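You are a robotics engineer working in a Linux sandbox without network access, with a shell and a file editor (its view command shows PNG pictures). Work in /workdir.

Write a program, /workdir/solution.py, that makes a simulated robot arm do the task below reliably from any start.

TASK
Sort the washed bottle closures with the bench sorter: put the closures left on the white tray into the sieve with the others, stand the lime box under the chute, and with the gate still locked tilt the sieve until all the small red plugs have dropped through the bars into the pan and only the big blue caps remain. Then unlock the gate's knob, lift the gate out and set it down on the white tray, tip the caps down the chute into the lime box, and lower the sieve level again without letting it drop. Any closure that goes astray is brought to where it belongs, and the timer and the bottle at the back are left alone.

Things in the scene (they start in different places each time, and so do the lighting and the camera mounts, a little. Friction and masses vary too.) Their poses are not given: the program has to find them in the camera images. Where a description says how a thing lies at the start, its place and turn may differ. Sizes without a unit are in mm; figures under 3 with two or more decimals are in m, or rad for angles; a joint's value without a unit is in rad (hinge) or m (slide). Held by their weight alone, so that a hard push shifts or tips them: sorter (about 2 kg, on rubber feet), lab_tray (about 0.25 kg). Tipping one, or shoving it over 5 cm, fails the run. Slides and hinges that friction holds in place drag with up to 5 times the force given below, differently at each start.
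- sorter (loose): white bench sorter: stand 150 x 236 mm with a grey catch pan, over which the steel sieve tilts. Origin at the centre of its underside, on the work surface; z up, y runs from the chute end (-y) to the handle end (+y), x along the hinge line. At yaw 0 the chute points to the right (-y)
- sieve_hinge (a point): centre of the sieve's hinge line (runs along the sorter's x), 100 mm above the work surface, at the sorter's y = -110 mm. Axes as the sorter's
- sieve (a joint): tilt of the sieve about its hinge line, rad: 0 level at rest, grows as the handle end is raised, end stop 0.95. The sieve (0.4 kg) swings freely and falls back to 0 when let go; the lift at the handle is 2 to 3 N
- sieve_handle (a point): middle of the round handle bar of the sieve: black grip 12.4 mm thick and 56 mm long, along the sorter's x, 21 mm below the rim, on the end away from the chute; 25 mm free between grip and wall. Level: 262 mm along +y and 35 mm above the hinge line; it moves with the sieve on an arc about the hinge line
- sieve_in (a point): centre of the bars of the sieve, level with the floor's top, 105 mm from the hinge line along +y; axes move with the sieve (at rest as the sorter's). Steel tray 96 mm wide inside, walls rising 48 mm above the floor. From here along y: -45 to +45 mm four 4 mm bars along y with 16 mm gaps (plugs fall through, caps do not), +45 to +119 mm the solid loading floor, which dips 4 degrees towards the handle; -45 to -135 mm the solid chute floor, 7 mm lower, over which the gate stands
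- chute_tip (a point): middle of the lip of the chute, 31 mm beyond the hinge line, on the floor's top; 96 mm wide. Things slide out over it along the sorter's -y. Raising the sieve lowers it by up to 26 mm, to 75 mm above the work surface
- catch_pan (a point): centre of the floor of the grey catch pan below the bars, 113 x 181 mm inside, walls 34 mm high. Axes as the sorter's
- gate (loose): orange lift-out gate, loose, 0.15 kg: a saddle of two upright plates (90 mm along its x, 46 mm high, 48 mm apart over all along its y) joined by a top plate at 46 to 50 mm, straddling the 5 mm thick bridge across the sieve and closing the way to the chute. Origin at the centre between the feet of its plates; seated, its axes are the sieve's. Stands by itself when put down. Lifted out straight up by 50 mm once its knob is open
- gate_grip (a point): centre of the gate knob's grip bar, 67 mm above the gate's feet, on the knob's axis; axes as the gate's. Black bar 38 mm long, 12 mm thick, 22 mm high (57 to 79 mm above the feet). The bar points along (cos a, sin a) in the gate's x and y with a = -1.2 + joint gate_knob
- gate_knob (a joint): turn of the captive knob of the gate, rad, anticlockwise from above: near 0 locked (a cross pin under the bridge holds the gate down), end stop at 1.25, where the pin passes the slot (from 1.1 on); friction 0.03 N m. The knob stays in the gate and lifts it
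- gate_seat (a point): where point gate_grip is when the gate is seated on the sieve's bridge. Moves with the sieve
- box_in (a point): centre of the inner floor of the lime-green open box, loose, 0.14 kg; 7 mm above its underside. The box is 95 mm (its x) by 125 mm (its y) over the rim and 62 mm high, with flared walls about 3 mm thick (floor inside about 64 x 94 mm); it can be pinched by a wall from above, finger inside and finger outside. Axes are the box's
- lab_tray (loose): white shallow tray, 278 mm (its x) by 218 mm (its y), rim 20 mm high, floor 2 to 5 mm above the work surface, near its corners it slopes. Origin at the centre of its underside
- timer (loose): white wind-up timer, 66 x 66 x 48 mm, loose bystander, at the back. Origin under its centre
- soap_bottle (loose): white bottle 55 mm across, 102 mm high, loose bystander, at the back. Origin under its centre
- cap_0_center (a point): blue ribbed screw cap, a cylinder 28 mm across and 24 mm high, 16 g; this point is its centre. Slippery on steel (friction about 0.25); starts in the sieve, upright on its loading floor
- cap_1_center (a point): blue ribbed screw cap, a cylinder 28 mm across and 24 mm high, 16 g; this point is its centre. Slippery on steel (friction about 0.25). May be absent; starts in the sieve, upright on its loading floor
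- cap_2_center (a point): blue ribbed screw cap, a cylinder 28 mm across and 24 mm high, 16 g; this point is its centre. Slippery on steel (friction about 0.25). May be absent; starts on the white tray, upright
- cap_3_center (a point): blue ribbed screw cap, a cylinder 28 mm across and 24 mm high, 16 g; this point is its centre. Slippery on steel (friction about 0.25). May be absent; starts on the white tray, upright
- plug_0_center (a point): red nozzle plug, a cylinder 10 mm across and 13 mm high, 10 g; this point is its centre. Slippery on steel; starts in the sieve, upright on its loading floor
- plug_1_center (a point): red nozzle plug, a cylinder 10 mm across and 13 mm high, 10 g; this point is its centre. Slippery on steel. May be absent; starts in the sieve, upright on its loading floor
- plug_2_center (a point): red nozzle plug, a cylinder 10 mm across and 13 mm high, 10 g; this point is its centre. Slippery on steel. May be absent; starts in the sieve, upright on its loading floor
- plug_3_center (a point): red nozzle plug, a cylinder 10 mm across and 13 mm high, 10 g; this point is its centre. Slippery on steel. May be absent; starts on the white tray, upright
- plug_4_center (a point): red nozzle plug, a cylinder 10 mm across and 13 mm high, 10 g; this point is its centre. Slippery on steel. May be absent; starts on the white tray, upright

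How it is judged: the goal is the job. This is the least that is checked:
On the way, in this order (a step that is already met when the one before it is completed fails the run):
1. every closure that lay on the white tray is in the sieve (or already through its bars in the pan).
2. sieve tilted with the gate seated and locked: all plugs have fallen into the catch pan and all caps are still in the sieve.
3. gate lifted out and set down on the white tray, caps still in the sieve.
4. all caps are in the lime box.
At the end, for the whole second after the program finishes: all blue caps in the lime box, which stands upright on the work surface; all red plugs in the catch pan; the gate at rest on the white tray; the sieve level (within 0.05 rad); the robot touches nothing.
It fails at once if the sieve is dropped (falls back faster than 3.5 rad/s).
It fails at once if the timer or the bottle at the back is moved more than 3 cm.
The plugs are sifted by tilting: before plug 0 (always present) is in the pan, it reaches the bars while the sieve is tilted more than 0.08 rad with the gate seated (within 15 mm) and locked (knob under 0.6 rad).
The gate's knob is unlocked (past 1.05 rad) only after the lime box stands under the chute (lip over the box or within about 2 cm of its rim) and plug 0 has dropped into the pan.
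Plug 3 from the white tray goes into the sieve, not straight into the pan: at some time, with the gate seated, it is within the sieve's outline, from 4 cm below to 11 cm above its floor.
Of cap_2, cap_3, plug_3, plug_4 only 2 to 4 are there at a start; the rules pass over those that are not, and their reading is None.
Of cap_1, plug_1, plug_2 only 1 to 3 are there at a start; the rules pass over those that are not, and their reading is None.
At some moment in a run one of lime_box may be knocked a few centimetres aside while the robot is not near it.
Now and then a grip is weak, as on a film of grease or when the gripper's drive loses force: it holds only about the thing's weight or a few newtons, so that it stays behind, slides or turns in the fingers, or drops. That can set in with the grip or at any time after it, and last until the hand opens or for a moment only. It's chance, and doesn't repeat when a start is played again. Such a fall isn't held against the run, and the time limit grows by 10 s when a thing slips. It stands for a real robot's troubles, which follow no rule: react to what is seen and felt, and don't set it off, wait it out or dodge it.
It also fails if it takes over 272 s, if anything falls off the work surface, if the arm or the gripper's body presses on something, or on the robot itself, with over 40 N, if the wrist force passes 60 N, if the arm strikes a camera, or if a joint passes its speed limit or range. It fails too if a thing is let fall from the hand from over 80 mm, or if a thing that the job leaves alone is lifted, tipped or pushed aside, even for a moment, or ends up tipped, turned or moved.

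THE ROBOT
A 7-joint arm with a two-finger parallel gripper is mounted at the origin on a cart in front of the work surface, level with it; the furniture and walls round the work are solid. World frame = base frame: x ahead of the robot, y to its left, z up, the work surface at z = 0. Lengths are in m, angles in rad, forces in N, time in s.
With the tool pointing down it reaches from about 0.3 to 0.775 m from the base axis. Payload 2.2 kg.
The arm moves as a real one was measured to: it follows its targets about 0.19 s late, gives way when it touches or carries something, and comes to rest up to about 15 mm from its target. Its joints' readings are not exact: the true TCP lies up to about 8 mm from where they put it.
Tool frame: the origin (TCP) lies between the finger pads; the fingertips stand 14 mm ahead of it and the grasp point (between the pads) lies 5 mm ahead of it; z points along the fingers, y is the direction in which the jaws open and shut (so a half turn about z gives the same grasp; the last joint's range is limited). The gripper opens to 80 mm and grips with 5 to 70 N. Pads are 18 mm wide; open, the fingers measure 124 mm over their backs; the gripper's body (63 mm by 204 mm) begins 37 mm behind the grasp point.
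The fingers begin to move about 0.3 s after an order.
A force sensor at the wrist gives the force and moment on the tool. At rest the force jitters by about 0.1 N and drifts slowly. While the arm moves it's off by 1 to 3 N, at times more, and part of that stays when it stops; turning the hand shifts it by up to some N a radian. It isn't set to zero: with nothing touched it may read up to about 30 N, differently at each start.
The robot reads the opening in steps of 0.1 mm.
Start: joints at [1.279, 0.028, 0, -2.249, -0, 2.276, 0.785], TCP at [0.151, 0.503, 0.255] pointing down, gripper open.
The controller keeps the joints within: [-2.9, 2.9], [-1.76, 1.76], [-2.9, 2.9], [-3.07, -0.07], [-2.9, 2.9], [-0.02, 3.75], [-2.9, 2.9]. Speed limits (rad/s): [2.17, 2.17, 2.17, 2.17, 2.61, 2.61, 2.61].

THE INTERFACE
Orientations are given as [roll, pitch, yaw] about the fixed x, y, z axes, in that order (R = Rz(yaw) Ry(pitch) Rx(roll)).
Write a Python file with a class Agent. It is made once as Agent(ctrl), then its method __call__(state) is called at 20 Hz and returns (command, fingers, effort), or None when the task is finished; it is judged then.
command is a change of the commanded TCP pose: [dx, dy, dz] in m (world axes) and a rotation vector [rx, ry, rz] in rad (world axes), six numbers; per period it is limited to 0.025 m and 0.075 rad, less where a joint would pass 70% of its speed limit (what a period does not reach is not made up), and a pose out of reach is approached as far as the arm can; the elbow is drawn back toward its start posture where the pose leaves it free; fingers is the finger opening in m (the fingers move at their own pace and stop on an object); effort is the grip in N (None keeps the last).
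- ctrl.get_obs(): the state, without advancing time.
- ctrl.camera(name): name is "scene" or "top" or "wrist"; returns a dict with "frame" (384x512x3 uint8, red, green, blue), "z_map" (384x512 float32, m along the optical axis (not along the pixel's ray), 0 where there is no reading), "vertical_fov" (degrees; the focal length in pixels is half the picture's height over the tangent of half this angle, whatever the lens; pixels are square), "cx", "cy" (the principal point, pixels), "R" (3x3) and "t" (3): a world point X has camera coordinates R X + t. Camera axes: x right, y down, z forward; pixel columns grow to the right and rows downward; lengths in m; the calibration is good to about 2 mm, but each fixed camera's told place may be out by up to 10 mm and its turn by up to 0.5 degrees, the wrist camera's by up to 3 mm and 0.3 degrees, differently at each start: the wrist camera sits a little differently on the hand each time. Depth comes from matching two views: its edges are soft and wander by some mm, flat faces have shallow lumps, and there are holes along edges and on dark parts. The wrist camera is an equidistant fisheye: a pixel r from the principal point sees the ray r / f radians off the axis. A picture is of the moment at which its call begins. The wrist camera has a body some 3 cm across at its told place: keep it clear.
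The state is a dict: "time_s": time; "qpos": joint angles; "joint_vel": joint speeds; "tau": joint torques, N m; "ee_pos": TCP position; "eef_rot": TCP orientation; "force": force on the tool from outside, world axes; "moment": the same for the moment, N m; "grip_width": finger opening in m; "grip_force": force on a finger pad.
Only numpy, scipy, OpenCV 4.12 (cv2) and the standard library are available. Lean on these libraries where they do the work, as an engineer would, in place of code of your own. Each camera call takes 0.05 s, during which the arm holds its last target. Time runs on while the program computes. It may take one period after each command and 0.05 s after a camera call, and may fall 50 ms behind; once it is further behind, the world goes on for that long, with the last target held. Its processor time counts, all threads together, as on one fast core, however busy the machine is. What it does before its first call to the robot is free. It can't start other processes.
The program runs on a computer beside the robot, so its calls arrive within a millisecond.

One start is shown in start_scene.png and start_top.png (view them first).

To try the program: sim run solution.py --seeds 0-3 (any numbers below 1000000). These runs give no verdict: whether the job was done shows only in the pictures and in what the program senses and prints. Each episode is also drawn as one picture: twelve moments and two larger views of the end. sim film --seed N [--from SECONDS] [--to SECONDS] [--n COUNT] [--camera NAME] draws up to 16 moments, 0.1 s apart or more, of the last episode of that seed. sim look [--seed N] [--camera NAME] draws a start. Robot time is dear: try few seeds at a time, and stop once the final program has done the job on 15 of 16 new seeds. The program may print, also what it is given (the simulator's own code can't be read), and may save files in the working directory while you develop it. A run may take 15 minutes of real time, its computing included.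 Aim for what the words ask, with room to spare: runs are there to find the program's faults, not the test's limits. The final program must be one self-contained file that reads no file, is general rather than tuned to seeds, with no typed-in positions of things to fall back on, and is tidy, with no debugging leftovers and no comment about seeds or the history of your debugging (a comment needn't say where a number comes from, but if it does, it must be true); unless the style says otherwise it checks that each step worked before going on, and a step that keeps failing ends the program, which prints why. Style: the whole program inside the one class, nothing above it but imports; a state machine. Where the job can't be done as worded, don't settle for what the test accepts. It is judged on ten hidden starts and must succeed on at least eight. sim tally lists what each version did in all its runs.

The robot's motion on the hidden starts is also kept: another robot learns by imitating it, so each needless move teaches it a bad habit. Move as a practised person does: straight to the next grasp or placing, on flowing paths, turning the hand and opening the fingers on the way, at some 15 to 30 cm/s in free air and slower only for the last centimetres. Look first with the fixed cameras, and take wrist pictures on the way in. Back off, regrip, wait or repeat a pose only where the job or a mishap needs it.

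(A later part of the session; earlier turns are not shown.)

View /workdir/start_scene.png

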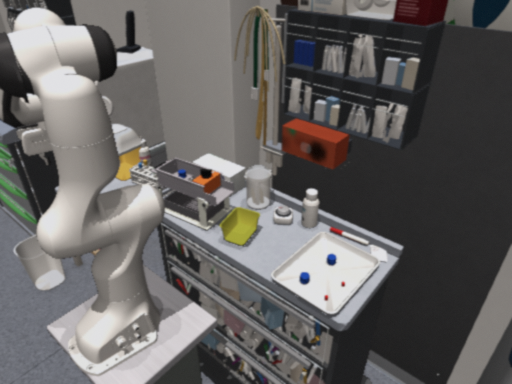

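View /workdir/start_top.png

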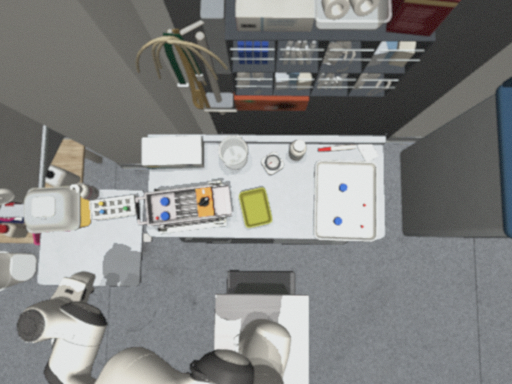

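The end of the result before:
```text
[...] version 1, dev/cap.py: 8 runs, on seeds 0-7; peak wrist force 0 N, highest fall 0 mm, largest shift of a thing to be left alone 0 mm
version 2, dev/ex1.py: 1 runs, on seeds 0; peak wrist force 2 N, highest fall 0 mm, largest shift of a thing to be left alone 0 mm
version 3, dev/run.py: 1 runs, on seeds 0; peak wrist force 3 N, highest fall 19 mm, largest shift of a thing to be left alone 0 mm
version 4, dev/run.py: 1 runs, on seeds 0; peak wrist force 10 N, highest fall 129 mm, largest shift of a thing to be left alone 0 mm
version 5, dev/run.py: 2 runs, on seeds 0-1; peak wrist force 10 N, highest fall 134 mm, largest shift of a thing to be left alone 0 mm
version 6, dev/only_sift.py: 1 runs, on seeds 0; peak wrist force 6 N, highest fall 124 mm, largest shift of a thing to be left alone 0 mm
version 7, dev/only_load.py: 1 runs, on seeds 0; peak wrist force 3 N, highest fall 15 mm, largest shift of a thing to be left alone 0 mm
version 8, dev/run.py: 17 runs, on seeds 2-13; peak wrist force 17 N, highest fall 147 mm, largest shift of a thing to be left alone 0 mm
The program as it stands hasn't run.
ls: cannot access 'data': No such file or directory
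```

```bash
cd /workdir; ls -t data | head -12; cat dev/last.txt; cat dev/ends.py; du -sh data; nproc; sim --help 2>&1 | head -30
```

View /workdir/start_scene.png

```text
log_27878_2097.pkl
27878_2097
log_27877_2094.pkl
27877_2094
log_27877_2099.pkl
27877_2099
log_27878_2095.pkl
27878_2095
log_27477_1954.pkl
log_27477_1951.pkl
log_27477_1957.pkl
log_27477_1955.pkl
seed 10: ran (57.45 s, 0.05 s of it while the program computed)
   {'wrist_N': 6.82, 'joint_speed': 0.68}
    LOG 27877_2099
    Done: the sieve is empty and level, the gate is on the tray, and no closure is seen astray.
    survey@0.0 pick_closure@2.5 place_closure@5.9 pick_closure@10.4 place_closure@15.2 grip_box@19.9 place_box@23.7 grip_handle@26.8 sift@30.5 lower_sieve@33.3 inspect_sieve@35.6 grip_gate@36.8 unlock@39.1 lift_gate@40.6 set_gate_down@41.6 grip_handle@45.0 pour@49.5 lower_sieve@52.1 inspect_sieve@54.4 finish@55.3
seed 11: ran (66.65 s, 0.05 s of it while the program computed)
   {'wrist_N': 9.27, 'joint_speed': 0.48}
    LOG 27877_2094
    Done: the sieve is empty and level, the gate is on the tray, and no closure is seen astray.
    survey@0.0 pick_closure@2.5 place_closure@6.2 pick_closure@10.8 place_closure@16.0 pick_closure@20.6 place_closure@24.7 grip_box@29.1 place_box@33.0 grip_handle@36.0 sift@39.6 lower_sieve@42.5 inspect_sieve@44.8 grip_gate@46.0 unlock@48.3 lift_gate@49.7 set_gate_down@50.7 grip_handle@54.1 pour@58.7 lower_sieve@61.4 inspect_sieve@63.5 finish@64.5
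seed 12: ran (54.6 s, 0.05 s of it while the program computed)
   {'wrist_N': 7.26, 'joint_speed': 0.48}
    LOG 27878_2095
    Done: the sieve is empty and level, the gate is on the tray, and no closure is seen astray.
    survey@0.0 pick_closure@2.8 place_closure@6.2 pick_closure@10.3 place_closure@14.2 grip_box@18.3 place_box@21.9 grip_handle@24.4 sift@28.1 lower_sieve@30.9 inspect_sieve@33.2 grip_gate@34.5 unlock@36.8 lift_gate@38.2 set_gate_down@39.2 grip_handle@42.4 pour@46.6 lower_sieve@49.2 inspect_sieve@51.5 finish@52.5
seed 13: ran (87.25 s)
   {'wrist_N': 6.97, 'joint_speed': 0.68}
    LOG 27878_2097
    19.8 s, pick_closure: no room for the hand to pick up a plug
    25.9 s, place_closure: the plug slipped out of the fingers
    57.9 s, sift: the handle slipped out of the fingers
    Done: the sieve is empty and level, the gate is on the tray, and no closure is seen astray.
    survey@0.0 pick_closure@2.5 place_closure@6.2 pick_closure@10.5 place_closure@15.2 pick_closure@19.8 recover@19.8 pick_closure@21.4 place_closure@25.4 recover@25.9 pick_closure@27.6 place_closure@30.1 pick_closure@34.6 place_closure@39.2 grip_box@44.1 place_box@47.9 grip_handle@51.1 sift@55.6 recover@57.9 inspect_sieve@58.8 grip_box@59.8 place_box@62.8 grip_gate@65.5 unlock@68.5 lift_gate@70.0 set_gate_down@71.0 grip_handle@74.6 pour@79.2 lower_sieve@81.9 inspect_sieve@84.1 finish@85.0
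4 run
import sys,glob
from util import *
ims=[]
for i in sys.argv[1:]:
    P=pics(i); row=[]
    ins=[p for p in P if p[3]=='inspect_sieve']
    for l in ([ins[0],ins[-1]] if ins else [P[0],P[0]])+[[p for p in P if p[1]==c][-1] for c in('top','scene')]:
        im=l[4]['frame']
        if l[1]=='top': im=im[105:275,165:392]
        if l[1]=='scene': im=im[135:320,140:387]
        im=cv2.resize(im,(480,360),interpolation=cv2.INTER_CUBIC);cv2.putText(im,'%s %.1f %s'%(i,l[2]['time_s'],l[3]),(3,14),0,.5,(255,0,255));row.append(im)
    ims.append(np.hstack(row))
save('e',np.vstack(ims))
842M	data
4
usage: sim [-h] {run,look,film,tally} ...

positional arguments:
  {run,look,film,tally}

options:
  -h, --help            show this help message and exit
```

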